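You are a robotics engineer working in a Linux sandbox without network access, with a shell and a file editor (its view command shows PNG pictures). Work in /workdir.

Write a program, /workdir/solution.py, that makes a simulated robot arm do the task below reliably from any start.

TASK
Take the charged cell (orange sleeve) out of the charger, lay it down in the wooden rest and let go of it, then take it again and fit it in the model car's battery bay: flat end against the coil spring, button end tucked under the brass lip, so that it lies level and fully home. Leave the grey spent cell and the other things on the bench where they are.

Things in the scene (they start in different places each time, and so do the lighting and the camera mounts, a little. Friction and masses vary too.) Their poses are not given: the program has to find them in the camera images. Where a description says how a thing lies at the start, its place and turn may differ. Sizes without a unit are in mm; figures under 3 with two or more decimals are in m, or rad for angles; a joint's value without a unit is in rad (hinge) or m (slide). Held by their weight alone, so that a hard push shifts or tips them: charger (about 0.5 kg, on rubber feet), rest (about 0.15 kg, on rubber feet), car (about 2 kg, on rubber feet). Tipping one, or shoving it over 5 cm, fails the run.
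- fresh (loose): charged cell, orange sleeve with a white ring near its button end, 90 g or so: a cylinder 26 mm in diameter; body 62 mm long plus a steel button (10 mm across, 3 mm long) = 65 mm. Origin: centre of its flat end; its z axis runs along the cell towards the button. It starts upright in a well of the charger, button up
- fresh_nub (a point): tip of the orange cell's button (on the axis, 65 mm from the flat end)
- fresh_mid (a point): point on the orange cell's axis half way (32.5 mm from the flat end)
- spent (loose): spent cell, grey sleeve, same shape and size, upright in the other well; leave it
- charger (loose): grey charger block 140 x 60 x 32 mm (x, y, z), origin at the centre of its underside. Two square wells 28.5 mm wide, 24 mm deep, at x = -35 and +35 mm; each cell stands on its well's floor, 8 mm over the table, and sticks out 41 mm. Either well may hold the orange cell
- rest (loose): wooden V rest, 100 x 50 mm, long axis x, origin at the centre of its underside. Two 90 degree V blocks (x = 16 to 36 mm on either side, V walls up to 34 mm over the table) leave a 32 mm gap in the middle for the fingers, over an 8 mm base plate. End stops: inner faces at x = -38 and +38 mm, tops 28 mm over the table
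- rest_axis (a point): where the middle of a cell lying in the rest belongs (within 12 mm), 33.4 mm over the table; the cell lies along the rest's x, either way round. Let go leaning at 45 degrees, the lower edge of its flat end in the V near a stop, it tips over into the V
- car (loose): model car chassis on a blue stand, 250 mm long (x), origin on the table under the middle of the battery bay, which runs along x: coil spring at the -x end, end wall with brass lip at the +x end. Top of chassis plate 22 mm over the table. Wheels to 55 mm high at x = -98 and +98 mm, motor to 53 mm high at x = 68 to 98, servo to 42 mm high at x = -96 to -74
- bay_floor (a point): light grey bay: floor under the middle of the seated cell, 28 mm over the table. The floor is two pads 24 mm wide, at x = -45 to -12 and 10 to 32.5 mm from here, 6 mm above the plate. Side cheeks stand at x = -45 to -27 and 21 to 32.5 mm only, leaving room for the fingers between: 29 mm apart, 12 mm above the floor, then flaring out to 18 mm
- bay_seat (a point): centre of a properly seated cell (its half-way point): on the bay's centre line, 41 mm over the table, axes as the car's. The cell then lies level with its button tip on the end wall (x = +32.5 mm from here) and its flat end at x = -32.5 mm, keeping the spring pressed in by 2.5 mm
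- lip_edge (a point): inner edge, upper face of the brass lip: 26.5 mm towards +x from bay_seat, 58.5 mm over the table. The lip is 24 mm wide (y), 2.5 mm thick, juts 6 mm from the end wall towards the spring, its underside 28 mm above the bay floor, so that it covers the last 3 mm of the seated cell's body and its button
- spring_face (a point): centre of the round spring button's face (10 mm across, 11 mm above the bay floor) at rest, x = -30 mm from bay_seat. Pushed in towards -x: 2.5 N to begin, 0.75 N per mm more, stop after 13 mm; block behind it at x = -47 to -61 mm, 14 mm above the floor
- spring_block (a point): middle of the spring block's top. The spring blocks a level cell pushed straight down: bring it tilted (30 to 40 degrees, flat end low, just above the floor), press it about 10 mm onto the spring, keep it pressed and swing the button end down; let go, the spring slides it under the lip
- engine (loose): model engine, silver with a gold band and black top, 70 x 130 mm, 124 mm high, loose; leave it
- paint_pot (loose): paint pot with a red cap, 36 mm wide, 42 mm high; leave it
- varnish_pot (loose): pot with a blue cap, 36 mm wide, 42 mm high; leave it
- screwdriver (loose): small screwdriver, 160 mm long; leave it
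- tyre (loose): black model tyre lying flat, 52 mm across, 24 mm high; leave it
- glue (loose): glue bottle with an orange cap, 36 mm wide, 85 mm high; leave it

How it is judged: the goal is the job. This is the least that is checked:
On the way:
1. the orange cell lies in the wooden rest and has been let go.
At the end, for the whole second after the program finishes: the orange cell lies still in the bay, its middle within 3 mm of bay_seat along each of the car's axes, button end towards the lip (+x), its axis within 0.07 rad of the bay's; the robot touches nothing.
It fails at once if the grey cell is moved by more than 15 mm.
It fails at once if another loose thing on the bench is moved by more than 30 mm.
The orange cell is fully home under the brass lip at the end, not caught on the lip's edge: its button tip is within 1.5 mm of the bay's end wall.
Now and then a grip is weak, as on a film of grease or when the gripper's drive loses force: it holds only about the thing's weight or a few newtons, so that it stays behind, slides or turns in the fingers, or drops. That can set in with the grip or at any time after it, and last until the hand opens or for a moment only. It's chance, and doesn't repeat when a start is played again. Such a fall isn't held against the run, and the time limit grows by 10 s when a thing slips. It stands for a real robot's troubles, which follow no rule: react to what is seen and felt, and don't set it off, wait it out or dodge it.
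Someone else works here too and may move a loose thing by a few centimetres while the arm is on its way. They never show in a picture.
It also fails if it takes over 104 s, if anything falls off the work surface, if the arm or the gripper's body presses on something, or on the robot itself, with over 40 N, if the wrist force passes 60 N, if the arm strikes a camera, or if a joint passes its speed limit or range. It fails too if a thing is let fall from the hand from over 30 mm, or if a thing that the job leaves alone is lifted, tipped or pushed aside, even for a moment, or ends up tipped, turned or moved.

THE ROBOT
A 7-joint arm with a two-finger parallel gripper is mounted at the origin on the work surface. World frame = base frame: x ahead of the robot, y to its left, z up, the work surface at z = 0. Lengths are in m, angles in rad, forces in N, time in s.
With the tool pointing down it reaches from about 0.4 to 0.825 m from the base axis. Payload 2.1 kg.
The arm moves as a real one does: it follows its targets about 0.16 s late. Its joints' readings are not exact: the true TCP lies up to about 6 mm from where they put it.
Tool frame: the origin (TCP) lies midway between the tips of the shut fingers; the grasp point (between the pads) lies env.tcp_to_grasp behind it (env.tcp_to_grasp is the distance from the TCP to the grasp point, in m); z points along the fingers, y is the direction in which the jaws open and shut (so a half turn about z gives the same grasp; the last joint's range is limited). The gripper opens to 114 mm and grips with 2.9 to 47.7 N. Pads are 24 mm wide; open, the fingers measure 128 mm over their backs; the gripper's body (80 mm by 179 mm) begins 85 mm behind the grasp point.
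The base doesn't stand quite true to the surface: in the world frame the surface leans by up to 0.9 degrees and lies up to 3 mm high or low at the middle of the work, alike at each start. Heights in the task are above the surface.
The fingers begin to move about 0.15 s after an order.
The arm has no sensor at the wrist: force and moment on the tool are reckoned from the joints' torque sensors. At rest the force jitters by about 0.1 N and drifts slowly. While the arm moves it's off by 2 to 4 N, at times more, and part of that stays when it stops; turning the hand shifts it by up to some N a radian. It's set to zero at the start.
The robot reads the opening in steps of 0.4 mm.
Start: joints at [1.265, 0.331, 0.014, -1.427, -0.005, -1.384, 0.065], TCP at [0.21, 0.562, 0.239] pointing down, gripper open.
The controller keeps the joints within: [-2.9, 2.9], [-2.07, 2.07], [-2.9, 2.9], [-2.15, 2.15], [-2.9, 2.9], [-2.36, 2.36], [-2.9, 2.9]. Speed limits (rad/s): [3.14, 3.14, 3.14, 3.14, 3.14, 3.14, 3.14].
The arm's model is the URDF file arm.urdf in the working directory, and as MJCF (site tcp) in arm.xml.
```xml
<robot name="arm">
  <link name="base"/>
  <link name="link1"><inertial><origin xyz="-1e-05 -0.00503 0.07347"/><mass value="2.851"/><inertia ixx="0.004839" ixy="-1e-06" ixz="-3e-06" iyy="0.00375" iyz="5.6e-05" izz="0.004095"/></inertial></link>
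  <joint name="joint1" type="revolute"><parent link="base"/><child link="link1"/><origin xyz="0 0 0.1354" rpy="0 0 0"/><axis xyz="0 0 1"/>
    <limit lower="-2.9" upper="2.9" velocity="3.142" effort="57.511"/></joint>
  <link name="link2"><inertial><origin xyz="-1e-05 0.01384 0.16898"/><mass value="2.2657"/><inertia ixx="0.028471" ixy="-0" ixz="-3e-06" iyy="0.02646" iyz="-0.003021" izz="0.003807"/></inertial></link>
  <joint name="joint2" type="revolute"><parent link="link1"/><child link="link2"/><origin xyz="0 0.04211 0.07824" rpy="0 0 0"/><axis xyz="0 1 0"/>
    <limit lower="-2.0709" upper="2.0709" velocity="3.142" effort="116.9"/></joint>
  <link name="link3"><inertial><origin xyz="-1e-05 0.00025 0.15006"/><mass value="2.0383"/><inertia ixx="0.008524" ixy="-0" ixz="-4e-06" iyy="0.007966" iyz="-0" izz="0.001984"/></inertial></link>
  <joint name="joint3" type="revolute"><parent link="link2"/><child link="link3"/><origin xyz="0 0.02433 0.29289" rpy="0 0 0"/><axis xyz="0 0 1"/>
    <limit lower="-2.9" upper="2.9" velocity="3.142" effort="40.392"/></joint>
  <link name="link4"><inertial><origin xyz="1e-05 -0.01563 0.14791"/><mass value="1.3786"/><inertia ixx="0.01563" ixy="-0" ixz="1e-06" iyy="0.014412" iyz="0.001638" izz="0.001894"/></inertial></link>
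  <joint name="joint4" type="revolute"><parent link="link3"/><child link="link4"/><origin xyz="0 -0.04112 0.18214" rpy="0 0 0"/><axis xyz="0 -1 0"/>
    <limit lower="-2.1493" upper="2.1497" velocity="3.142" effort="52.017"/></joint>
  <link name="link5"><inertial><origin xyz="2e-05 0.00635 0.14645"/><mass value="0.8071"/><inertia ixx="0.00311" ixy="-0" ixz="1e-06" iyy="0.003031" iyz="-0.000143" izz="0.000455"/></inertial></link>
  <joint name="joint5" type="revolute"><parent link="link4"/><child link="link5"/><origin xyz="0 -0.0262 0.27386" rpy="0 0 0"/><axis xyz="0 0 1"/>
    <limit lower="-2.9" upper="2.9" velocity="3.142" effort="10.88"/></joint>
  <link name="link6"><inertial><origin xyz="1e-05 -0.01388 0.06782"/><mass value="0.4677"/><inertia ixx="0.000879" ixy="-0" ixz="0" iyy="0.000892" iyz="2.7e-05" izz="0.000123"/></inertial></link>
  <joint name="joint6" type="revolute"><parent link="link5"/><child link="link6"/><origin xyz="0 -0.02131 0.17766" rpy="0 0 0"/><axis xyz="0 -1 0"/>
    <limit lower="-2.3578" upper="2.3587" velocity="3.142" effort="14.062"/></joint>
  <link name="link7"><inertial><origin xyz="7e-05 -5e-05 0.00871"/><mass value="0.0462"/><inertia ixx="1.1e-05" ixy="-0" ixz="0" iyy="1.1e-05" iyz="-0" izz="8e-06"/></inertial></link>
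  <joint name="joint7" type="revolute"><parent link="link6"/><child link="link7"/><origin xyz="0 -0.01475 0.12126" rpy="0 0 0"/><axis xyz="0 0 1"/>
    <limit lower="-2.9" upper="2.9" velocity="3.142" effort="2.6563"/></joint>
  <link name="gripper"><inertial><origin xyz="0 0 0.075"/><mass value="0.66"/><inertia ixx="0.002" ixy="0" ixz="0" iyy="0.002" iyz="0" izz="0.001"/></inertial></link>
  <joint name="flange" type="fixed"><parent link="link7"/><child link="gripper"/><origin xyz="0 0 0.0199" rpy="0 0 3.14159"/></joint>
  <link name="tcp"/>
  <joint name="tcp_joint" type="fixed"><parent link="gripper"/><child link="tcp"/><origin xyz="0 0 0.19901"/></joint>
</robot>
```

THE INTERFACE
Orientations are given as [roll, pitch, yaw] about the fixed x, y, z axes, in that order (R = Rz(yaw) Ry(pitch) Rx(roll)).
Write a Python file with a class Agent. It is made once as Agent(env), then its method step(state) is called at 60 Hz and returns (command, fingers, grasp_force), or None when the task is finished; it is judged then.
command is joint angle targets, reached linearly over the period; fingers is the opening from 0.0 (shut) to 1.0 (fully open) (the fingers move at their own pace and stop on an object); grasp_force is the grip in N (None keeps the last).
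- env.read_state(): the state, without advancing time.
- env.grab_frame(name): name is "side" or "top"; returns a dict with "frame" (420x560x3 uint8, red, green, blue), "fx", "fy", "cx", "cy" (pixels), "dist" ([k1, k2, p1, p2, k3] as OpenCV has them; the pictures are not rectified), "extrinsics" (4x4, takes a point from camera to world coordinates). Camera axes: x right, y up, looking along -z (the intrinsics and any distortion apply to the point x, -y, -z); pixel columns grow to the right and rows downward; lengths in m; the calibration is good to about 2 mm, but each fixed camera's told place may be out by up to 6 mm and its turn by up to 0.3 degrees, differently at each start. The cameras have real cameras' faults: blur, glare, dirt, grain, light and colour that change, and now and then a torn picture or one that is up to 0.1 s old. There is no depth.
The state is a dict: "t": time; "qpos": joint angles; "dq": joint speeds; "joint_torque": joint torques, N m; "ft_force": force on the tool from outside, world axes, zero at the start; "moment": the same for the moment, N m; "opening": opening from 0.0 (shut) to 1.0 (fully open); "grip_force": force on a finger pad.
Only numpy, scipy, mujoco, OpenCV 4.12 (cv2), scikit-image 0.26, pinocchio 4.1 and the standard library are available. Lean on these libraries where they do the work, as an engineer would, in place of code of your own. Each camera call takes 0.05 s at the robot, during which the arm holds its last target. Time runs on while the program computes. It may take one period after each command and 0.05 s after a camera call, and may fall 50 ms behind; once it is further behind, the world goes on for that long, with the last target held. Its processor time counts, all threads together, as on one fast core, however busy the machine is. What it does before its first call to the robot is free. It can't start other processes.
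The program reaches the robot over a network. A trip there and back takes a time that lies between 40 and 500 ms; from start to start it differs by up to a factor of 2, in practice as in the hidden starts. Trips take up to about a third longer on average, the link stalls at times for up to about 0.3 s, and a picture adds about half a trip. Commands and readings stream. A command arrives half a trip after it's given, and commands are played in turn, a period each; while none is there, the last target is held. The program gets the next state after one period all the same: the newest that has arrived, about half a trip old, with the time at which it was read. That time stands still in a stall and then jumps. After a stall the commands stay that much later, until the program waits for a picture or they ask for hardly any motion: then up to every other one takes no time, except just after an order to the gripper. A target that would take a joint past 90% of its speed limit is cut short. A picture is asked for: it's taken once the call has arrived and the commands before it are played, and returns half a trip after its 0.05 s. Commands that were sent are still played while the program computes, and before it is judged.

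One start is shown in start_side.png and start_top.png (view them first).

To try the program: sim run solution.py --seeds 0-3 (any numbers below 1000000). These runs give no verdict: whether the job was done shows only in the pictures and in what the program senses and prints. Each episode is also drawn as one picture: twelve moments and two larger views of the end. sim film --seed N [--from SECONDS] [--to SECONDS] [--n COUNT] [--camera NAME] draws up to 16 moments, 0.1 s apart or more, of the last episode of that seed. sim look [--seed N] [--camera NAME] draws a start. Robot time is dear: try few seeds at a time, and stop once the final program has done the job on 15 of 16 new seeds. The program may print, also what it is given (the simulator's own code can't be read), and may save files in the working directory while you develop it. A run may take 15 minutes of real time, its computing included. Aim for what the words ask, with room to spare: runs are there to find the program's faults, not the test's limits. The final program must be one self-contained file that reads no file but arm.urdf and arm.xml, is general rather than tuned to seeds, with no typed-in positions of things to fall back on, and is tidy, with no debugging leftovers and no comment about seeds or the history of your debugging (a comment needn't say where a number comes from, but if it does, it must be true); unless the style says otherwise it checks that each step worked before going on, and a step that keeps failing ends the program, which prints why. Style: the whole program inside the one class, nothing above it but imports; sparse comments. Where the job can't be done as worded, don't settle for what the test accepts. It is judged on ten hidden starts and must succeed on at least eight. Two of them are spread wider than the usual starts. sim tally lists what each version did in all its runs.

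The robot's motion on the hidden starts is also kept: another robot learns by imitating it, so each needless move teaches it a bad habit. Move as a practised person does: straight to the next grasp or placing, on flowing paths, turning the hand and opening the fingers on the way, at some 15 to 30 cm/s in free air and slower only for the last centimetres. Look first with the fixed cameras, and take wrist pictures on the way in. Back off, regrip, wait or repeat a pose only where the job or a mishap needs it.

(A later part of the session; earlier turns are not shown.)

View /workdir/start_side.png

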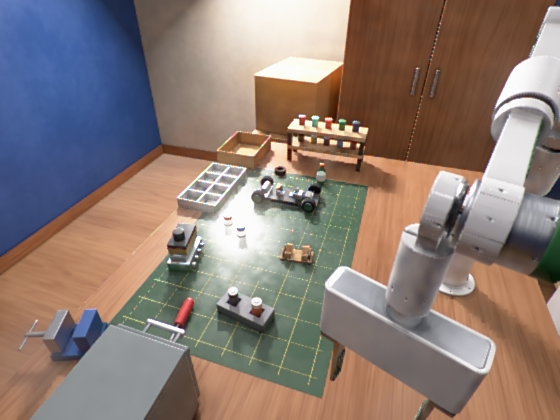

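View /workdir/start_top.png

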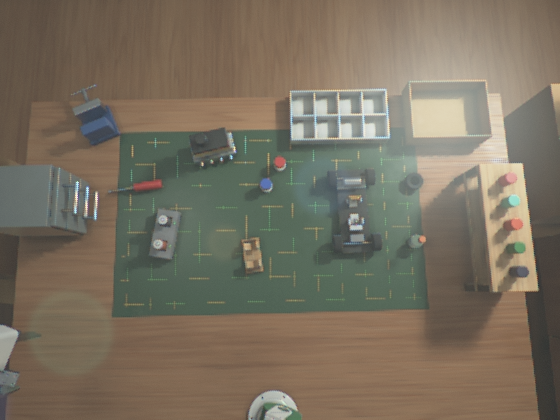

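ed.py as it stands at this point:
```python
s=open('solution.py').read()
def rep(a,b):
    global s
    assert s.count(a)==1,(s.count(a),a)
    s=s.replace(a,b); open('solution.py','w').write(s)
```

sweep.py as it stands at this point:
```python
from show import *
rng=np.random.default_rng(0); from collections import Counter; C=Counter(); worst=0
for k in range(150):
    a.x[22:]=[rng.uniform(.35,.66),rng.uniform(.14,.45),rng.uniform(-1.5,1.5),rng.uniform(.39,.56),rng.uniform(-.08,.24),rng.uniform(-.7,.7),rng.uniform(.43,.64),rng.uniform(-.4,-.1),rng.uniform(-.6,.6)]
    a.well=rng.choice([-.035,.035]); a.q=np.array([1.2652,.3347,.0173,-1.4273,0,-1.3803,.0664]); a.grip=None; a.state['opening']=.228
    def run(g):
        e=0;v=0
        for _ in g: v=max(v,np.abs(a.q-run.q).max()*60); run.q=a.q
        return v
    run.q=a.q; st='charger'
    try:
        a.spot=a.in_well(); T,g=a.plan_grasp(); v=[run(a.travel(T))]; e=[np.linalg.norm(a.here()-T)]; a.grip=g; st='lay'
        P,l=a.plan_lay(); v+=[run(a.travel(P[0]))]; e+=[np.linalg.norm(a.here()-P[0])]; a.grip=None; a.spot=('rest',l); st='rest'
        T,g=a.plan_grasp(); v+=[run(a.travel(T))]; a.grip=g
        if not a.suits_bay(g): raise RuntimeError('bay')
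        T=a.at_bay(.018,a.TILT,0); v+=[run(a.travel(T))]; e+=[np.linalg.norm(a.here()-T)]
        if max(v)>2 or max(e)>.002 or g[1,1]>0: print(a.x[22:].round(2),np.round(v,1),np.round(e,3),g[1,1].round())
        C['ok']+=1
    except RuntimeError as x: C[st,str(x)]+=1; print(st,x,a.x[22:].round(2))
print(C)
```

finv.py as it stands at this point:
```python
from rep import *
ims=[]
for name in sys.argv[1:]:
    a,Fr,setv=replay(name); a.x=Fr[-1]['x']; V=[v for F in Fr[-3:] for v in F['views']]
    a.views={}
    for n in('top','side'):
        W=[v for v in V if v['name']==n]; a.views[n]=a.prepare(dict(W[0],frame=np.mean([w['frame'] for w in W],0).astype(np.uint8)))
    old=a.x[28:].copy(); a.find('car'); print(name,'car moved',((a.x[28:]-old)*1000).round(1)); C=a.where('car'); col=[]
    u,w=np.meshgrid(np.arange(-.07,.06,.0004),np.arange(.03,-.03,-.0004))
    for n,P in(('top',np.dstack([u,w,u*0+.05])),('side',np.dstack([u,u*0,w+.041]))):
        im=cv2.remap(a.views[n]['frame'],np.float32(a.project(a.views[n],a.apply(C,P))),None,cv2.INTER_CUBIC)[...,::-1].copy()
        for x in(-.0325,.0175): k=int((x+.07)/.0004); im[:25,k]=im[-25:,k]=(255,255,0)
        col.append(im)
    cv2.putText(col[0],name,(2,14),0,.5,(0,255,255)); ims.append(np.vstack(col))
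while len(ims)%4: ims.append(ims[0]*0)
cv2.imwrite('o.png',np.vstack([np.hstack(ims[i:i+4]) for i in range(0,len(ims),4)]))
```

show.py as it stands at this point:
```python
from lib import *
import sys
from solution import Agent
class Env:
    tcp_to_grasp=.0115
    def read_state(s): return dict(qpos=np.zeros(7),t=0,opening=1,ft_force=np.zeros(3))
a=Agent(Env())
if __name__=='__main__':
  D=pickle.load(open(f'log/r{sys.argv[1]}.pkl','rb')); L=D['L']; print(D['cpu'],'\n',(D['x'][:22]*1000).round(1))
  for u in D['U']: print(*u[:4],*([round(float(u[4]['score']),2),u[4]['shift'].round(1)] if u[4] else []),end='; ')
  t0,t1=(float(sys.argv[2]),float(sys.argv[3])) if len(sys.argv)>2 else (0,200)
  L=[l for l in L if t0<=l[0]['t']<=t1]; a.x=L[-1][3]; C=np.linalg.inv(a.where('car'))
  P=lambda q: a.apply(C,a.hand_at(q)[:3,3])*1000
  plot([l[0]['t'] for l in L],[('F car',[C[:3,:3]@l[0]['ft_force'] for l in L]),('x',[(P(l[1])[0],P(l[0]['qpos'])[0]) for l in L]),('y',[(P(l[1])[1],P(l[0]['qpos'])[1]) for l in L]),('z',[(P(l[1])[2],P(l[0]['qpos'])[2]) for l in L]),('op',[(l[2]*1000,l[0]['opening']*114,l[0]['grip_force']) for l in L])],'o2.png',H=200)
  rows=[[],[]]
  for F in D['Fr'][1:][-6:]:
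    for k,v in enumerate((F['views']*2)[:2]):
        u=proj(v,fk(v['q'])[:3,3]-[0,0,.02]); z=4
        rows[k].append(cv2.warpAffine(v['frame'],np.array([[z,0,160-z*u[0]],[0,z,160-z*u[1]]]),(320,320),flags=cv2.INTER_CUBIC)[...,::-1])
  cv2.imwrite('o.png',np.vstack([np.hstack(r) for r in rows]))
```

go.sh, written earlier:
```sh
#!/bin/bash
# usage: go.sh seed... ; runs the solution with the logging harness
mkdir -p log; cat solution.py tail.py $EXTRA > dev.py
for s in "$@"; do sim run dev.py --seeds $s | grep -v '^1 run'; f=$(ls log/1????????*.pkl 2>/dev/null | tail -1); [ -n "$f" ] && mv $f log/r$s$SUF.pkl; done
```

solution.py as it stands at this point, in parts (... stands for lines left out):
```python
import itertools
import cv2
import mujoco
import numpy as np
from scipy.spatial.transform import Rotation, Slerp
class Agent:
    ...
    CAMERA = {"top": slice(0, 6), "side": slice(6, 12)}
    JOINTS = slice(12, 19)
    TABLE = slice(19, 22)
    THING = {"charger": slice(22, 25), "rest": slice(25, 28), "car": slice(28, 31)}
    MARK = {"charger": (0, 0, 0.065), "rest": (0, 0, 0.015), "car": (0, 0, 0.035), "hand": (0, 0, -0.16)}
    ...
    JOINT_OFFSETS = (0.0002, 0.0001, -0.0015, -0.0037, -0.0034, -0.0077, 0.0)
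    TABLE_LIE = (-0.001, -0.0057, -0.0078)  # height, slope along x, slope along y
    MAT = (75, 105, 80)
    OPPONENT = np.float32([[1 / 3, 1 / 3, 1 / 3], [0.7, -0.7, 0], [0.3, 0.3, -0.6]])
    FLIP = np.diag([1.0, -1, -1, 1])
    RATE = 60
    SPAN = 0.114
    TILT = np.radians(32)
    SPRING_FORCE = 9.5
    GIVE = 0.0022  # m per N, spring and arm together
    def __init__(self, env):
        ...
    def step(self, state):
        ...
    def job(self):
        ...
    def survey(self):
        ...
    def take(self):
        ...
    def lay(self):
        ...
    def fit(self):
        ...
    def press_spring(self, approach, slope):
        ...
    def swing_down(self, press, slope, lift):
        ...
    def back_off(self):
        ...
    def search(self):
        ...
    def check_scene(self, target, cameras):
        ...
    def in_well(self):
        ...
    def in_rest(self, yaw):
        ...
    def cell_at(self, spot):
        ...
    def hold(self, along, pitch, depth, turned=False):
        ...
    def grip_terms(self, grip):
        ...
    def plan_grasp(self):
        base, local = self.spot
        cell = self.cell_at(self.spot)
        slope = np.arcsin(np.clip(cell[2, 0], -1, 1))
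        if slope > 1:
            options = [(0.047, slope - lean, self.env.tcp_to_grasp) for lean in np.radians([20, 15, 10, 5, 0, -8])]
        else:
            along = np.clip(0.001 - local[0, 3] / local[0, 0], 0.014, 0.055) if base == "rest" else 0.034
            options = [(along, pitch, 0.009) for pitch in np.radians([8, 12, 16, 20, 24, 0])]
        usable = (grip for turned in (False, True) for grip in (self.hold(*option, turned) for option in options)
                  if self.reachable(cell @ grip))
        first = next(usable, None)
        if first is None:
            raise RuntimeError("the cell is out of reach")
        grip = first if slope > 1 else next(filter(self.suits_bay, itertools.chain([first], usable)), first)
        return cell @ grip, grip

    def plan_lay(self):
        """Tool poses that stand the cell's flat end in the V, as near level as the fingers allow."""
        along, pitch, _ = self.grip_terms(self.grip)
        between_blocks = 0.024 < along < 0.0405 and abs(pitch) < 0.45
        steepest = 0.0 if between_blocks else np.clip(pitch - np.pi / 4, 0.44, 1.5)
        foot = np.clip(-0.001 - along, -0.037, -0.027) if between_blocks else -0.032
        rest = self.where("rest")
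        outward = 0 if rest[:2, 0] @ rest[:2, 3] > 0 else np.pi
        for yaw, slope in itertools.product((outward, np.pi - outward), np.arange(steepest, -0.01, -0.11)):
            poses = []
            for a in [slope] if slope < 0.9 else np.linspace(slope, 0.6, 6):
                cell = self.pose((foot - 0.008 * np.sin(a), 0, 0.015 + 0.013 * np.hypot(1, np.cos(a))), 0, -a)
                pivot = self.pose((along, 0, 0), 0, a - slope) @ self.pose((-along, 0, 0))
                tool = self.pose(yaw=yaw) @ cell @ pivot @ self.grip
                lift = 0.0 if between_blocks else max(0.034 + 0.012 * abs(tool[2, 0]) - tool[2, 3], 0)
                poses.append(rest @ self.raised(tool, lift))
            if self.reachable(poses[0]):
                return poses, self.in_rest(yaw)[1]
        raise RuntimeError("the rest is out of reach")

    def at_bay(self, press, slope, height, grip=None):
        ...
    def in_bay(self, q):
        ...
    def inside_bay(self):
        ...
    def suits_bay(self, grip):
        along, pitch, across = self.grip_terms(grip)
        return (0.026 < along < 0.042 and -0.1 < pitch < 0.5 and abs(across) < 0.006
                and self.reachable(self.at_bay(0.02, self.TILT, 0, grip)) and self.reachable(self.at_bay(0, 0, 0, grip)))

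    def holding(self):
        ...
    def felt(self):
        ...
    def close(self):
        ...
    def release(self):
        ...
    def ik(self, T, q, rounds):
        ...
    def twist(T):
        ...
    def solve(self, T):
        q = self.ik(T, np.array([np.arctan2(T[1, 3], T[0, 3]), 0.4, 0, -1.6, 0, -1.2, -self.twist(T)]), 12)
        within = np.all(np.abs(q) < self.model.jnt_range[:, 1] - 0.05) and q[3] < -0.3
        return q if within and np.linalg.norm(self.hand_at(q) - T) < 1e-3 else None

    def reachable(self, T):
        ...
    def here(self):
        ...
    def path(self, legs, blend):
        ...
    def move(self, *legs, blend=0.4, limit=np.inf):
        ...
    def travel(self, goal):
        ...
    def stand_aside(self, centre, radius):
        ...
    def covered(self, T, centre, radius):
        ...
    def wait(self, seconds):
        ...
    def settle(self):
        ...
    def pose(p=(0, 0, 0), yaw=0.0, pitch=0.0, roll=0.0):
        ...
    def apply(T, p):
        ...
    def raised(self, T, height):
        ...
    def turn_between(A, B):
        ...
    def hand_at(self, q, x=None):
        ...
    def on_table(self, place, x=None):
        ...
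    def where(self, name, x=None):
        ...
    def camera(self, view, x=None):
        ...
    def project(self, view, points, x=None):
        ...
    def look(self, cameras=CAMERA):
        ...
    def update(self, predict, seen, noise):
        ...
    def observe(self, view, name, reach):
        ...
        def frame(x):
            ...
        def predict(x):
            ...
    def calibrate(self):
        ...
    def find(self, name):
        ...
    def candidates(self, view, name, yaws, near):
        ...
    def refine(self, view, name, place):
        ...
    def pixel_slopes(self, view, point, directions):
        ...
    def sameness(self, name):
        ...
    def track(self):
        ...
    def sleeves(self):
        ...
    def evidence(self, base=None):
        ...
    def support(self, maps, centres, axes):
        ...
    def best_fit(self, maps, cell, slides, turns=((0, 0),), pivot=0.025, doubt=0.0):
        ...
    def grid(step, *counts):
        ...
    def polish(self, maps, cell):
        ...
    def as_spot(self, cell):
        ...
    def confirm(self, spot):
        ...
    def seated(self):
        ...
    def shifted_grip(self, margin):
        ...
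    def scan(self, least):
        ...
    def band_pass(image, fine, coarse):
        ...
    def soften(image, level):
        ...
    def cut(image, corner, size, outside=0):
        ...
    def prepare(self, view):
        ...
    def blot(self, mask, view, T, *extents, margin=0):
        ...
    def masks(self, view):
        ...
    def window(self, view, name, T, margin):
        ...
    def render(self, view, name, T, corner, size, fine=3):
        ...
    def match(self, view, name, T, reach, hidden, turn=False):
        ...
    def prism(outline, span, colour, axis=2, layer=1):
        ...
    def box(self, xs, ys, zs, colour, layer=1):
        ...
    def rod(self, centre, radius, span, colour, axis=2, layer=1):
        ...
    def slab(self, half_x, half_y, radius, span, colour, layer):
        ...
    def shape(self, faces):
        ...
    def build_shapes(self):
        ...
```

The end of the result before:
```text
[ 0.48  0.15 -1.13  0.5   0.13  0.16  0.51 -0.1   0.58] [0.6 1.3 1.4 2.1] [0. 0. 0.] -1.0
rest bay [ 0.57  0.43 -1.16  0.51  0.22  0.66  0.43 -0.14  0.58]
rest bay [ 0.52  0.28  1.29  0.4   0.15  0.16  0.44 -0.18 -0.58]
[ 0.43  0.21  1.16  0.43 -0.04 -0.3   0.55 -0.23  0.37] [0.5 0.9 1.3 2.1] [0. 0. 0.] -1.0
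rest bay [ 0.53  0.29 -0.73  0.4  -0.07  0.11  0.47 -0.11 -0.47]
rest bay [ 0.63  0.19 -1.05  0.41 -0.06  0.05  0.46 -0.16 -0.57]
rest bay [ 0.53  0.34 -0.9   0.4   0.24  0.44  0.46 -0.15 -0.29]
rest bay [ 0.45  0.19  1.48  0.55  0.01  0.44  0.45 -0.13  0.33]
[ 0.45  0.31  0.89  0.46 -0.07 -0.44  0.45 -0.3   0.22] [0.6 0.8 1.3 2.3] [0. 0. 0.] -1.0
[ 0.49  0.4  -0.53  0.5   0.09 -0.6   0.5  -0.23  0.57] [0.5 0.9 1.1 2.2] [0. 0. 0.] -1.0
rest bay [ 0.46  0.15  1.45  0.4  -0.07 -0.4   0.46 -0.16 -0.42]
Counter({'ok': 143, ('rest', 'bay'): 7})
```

```bash
cd /workdir; export OMP_NUM_THREADS=1 OPENBLAS_NUM_THREADS=1; python - <<'E'
from ed import *
rep("[8, 12, 16, 20, 24, 0]","[8, 12, 16, 20, 24, 28, 32, 0]"); rep("-0.1 < pitch < 0.5","-0.1 < pitch < 0.6"); rep("abs(pitch) < 0.45","abs(pitch) < 0.6")
rep("self.model.jnt_range[:, 1] - 0.05","self.model.jnt_range[:, 1] - 0.035")
E
python sweep.py | grep -v "^\["
cat > f3.py <<'E'

class Agent(Agent):
    def fake(s,n,d):
        old=s.reference[n]; new={}; p0=s.apply(s.where(n),s.MARK[n]); s.x[s.THING[n]]+=d; p1=s.apply(s.where(n),s.MARK[n])
        for c,v in old.items():
            sh=s.project(v,p1)-s.project(v,p0); new[c]=dict(v,edges=s.cut(v['edges'],-sh,(560,420)))
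        s.reference[n]=new
    def survey(s):
        super().survey(); s.fake('charger',[.02,-.02,0])
    def fit(s):
        if not hasattr(s,'ff'): s.ff=1; s.fake('car',[.025,.01,0])
        yield from super().fit()
E
sed "s/MODE=0/MODE=2/" f1.py > f.py; SUF=f EXTRA="f.py fin.py" ./go.sh 20 | grep -v "printed"; SUF=f EXTRA="f3.py fin.py" ./go.sh 25 | grep -v "printed";  EXTRA="fin.py" ./go.sh 8 23 26 27 28 29 | grep -v "printed\|drawn"; python finv.py 20f 25f 8 23 26 27 28 29
```

View /workdir/o.png

```text
Counter({'ok': 150})
seed 20: ran (32.51 s, 0.71 s of it while the program computed)
  peaks (forces smoothed over 0.04 s; joint_speed as a share of its limit): {'wrist_N': 12.21, 'joint_speed': 0.36}; upsets: ['rest was moved 26 mm at 3.3 s']
    held 1.14 1.1 [ 0.045  1.561 -0.   ] [4.300e-02 1.521e+00 1.000e-03]
    in rest 0.54 0.51 [-0. -0.  0.]
    held 0.19 0.2 [0.037 0.14  0.   ] [ 0.035  0.37  -0.011]
    press [8.6 0.6 3.4] [9.1 6.2]
    down [10.4 -0.3  6.8] [10.6 -2.5 -0.5]
    seated 0.81 0.64 [2. 0. 2.]
    The cell is home in the bay.
    finished at 26.7
seed 20 drawn, picture: /workdir/pics/film_44_20.png
seed 25: ran (42.51 s, 0.97 s of it while the program computed)
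  peaks (forces smoothed over 0.04 s; joint_speed as a share of its limit): {'wrist_N': 12.26, 'joint_speed': 0.4}
    held 1.35 1.34 [ 4.500e-02  1.299e+00 -1.000e-03] [0.048 1.149 0.004]
    in rest 0.63 0.64 [-0. -0.  0.]
    held 0.29 0.29 [0.037 0.14  0.   ] [ 0.04  -0.16   0.001]
    press [9.3 0.9 4.9] [9.3 5.3]
    down [ 8.   1.5 11.6] [ 9.4 -5.1 -0.9]
    seated 0.86 0.8 [0. 0. 2.]
    The cell is home in the bay.
    finished at 36.3
seed 25 drawn, picture: /workdir/pics/film_45_25.png
seed 8: ran (32.97 s, 0.77 s of it while the program computed)
  peaks (forces smoothed over 0.04 s; joint_speed as a share of its limit): {'wrist_N': 16.71, 'joint_speed': 0.38}; upsets: ['rest was moved 16 mm at 8.2 s']
    held 0.65 0.63 [ 4.500e-02  1.212e+00 -1.000e-03] [ 4.900e-02  1.212e+00 -1.000e-03]
    in rest 0.53 0.57 [2. 0. 0.]
    held 0.08 0.17 [0.035 0.14  0.   ] [ 0.039 -0.35   0.003]
    press [7.1 0.5 6.5] [7.  4.6]
    press [ 9.2 -0.7  5.1] [10.2  4.9]
    down [ 8.1  2.2 17.2] [10.5 -1.8  0. ]
    seated 0.53 0.35 [-0.  0.  2.]
    The cell is home in the bay.
    finished at 27.2
seed 23: ran (34.32 s, 0.49 s of it while the program computed)
  peaks (forces smoothed over 0.04 s; joint_speed as a share of its limit): {'wrist_N': 13.09, 'joint_speed': 0.35}; upsets: ['rest was moved 27 mm at 8.6 s']
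    held 0.72 0.7 [ 4.500e-02  1.212e+00 -1.000e-03] [ 4.300e-02  1.102e+00 -1.000e-03]
    in rest 0.33 0.37 [0. 0. 0.]
    held 0.39 0.39 [0.036 0.14  0.   ] [ 0.036 -0.01  -0.   ]
    press [ 7.9 -0.6  3.5] [9.7 5.9]
    down [8.9 0.7 9.7] [11.9 -2.7 -0.1]
    seated 0.65 0.47 [ 4. -0. -2.]
    The cell is home in the bay.
    finished at 28.0
seed 26: ran (33.3 s, 0.64 s of it while the program computed)
  peaks (forces smoothed over 0.04 s; joint_speed as a share of its limit): {'wrist_N': 13.28, 'joint_speed': 0.37}
    held 0.59 0.61 [ 4.500e-02  1.212e+00 -1.000e-03] [0.049 1.212 0.007]
    in rest 0.45 0.51 [ 1. -0. -0.]
    held 0.29 0.28 [0.035 0.14  0.   ] [0.04  0.14  0.004]
    press [9.1 1.1 4.5] [9.  6.2]
    down [ 8.   1.6 11.3] [ 9.5 -3.8 -0.6]
    seated 0.55 0.24 [ 0.  0. -2.]
    The cell is home in the bay.
    finished at 27.3
seed 27: ran (32.82 s, 0.78 s of it while the program computed)
  peaks (forces smoothed over 0.04 s; joint_speed as a share of its limit): {'wrist_N': 14.85, 'joint_speed': 0.42}; upsets: ['rest was moved 32 mm at 3.1 s']
    held 1.23 1.21 [ 4.500e-02  1.212e+00 -1.000e-03] [ 4.500e-02  1.172e+00 -1.000e-03]
    in rest 0.49 0.53 [ 0. -0.  0.]
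    held -0.01 0.01 [0.037 0.279 0.   ] [ 0.033  0.129 -0.001]
    press [8.6 1.2 4.2] [9.5 5.2]
    down [ 7.1  1.5 13.4] [11.5 -6.8 -0.5]
    seated 0.33 0.29 [ 2. -0.  2.]
    The cell is home in the bay.
    finished at 27.2
seed 28: ran (35.46 s, 0.63 s of it while the program computed)
  peaks (forces smoothed over 0.04 s; joint_speed as a share of its limit): {'wrist_N': 12.8, 'joint_speed': 0.35}
    held 0.63 0.61 [ 4.500e-02  1.213e+00 -1.000e-03] [ 0.046  1.213 -0.005]
    in rest 0.7 0.72 [-2.  0.  0.]
    held 0.44 0.44 [0.038 0.14  0.   ] [ 0.038 -0.01  -0.   ]
    press [7.4 1.7 5.2] [9.6 5.9]
    press [9.4 1.1 5.2] [12.4  6.9]
    down [10.8 -0.2  8.8] [12.   0.7 -0.6]
    seated 0.46 0.4 [-4. -0.  2.]
    The cell is home in the bay.
    finished at 29.2
seed 29: ran (34.56 s, 0.53 s of it while the program computed)
  peaks (forces smoothed over 0.04 s; joint_speed as a share of its limit): {'wrist_N': 22.76, 'joint_speed': 0.43}
    held 1.35 1.35 [ 4.500e-02  1.212e+00 -1.000e-03] [ 4.500e-02  1.172e+00 -1.000e-03]
    in rest 0.7 0.63 [-0.  0.  0.]
    held 0.43 0.4 [0.036 0.14  0.   ] [0.041 0.14  0.004]
    press [8.5 0.1 6.7] [6.2 4.2]
    down [ 7.7  2.9 13.7] [2.9 2.2 1.3]
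    seated 0.92 0.87 [2. 0. 2.]
    The cell is home in the bay.
    finished at 28.1
20f car moved [-0.  -0.5  0.2]
25f car moved [-0.1 -0.2  1.1]
8 car moved [ 0.3 -0.4 -0.5]
23 car moved [ 0.4 -0.3 -0.1]
26 car moved [ 0.5 -0.6  0.2]
27 car moved [ 0.4 -1.1  0.5]
28 car moved [ 0.5 -0.2 -0.2]
29 car moved [-0.  -0.1  2.5]
```

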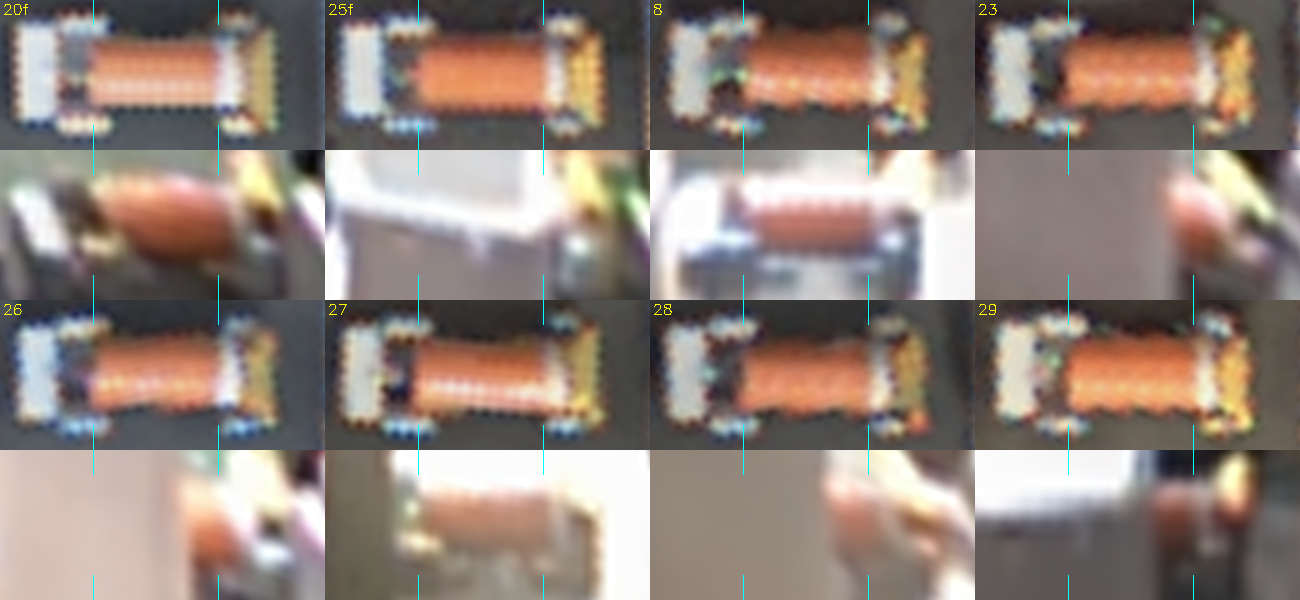

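```bash
cd /workdir; export OMP_NUM_THREADS=1 OPENBLAS_NUM_THREADS=1; sed "s/MODE=0/MODE=2/; s/==25/==27/" f1.py > f.py; SUF=f EXTRA="f.py fin.py" ./go.sh 20 26| grep -v "printed"; python show.py 29 19 28 | cut -c1-900; python finv.py 20f 26f
```

View /workdir/o2.png

View /workdir/o.png

```text
seed 20: ran (48.89 s, 1.2 s of it while the program computed)
  peaks (forces smoothed over 0.04 s; joint_speed as a share of its limit): {'wrist_N': 15.65, 'joint_speed': 0.36}; upsets: ['rest was moved 26 mm at 3.5 s']
    held 1.04 1.02 [ 0.045  1.561 -0.   ] [ 0.043  1.561 -0.   ]
    in rest 0.58 0.54 [-1. -0.  0.]
    held 0.17 0.19 [0.038 0.14  0.   ] [ 0.038  0.33  -0.009]
    press [7.8 0.5 2.8] [9.2 6. ]
    down [ 2.8 -0.3  6.4] [ 21.2 -24.5  -1.7]
    seated 0.32 0.73 [ 2. -0.  2.]
    26.7 s: the cell isn't home in the bay
    seated 0.32 0.73 [ 2. -0.  2.]
    in rest -1.77 -1.39 [-1.  0.  0.]
    scan [0 0 0] [0.   0.85] [ 0.591 -0.203  0.049] [ 0.8  -0.04  0.6 ]
    seated 1.03 1.53 [ 2. -0.  2.]
    in rest -1.21 -0.94 [-0. -0.  0.]
    scan [1.7 1.  0.6] [0.2 0.4] [ 0.594 -0.214  0.042] [ 0.81 -0.1   0.58]
    loose 1.2 [ 0.8 -0.   0.6]
    press [9.2 0.5 4. ] [9.8 6.5]
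    down [ 9.2  1.5 10.5] [ 8.1 -1.1  2. ]
    seated 0.81 0.69 [2. 0. 2.]
    The cell is home in the bay.
    finished at 43.1
seed 20 drawn, picture: /workdir/pics/film_52_20.png
seed 26: ran (32.98 s, 0.44 s of it while the program computed)
  peaks (forces smoothed over 0.04 s; joint_speed as a share of its limit): {'wrist_N': 10.58, 'joint_speed': 0.37}
    held 0.6 0.62 [ 4.500e-02  1.212e+00 -1.000e-03] [0.049 1.212 0.007]
    in rest 0.44 0.5 [ 0. -0.  0.]
    held 0.4 0.37 [0.036 0.14  0.   ] [0.039 0.06  0.003]
    press [8.7 1.2 4.3] [9.7 5.8]
    down [ 1.3  0.4 10.4] [ 20.1 -27.5  -2.7]
    seated 0.5 0.58 [ 6. -0.  2.]
    The cell is home in the bay.
    finished at 26.8
seed 26 drawn, picture: /workdir/pics/film_53_26.png
[(0.0, 0.68), (4.0, 0.08), (9.5, 0.11), (13.8, 0.06), (18.9, 0.12), (30.8, 0.07)] 
 [-0.5 -0.2  0.6  0.9 -0.1 -2.5  0.9 -0.3  2.1 -2.7 -0.1  2.   1.6 -0.4
 -1.8 -5.2 -2.4 -8.8 -0.  -1.2 -5.6 -7.7]
0 top charger True 0.83 [-0.  0.]; 0 side charger True 0.79 [0.2 1.7]; 0 top rest True 0.75 [ 0. -0.]; 0 side rest True 0.48 [0.2 1.8]; 0 top car True 0.6 [0.  0.1]; 0 side car True 0.58 [0.5 0.1]; 1 top hand True 0.68 [-0.2  0.8]; 1 side hand True 0.62 [ 0.1 -0.1]; 1 same charger [0.44, 0.1]; 1 same rest [0.43, 1.0]; 1 same car [0.48, 1.0]; 2 top hand True 0.72 [-0.7 -0.1]; 2 side hand True 0.55 [0.4 0. ]; 2 same rest [0.43, 0.75]; 2 same car [0.5, 1.0]; 3 side hand True 0.26 [0.4 0.9]; 3 same rest [0.4, 0.0]; 3 same car [0.54, 0.0]; 4 top hand True 0.62 [ 0.2 -0.5]; 4 side hand True 0.34 [-0.2 -0.1]; 4 same rest [0.39, 1.0]; 4 same car [0.47, 0.58]; 
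20f car moved [-0.2 -0.3 -0.8]
26f car moved [ 0.2 -0.4  0.3]
```

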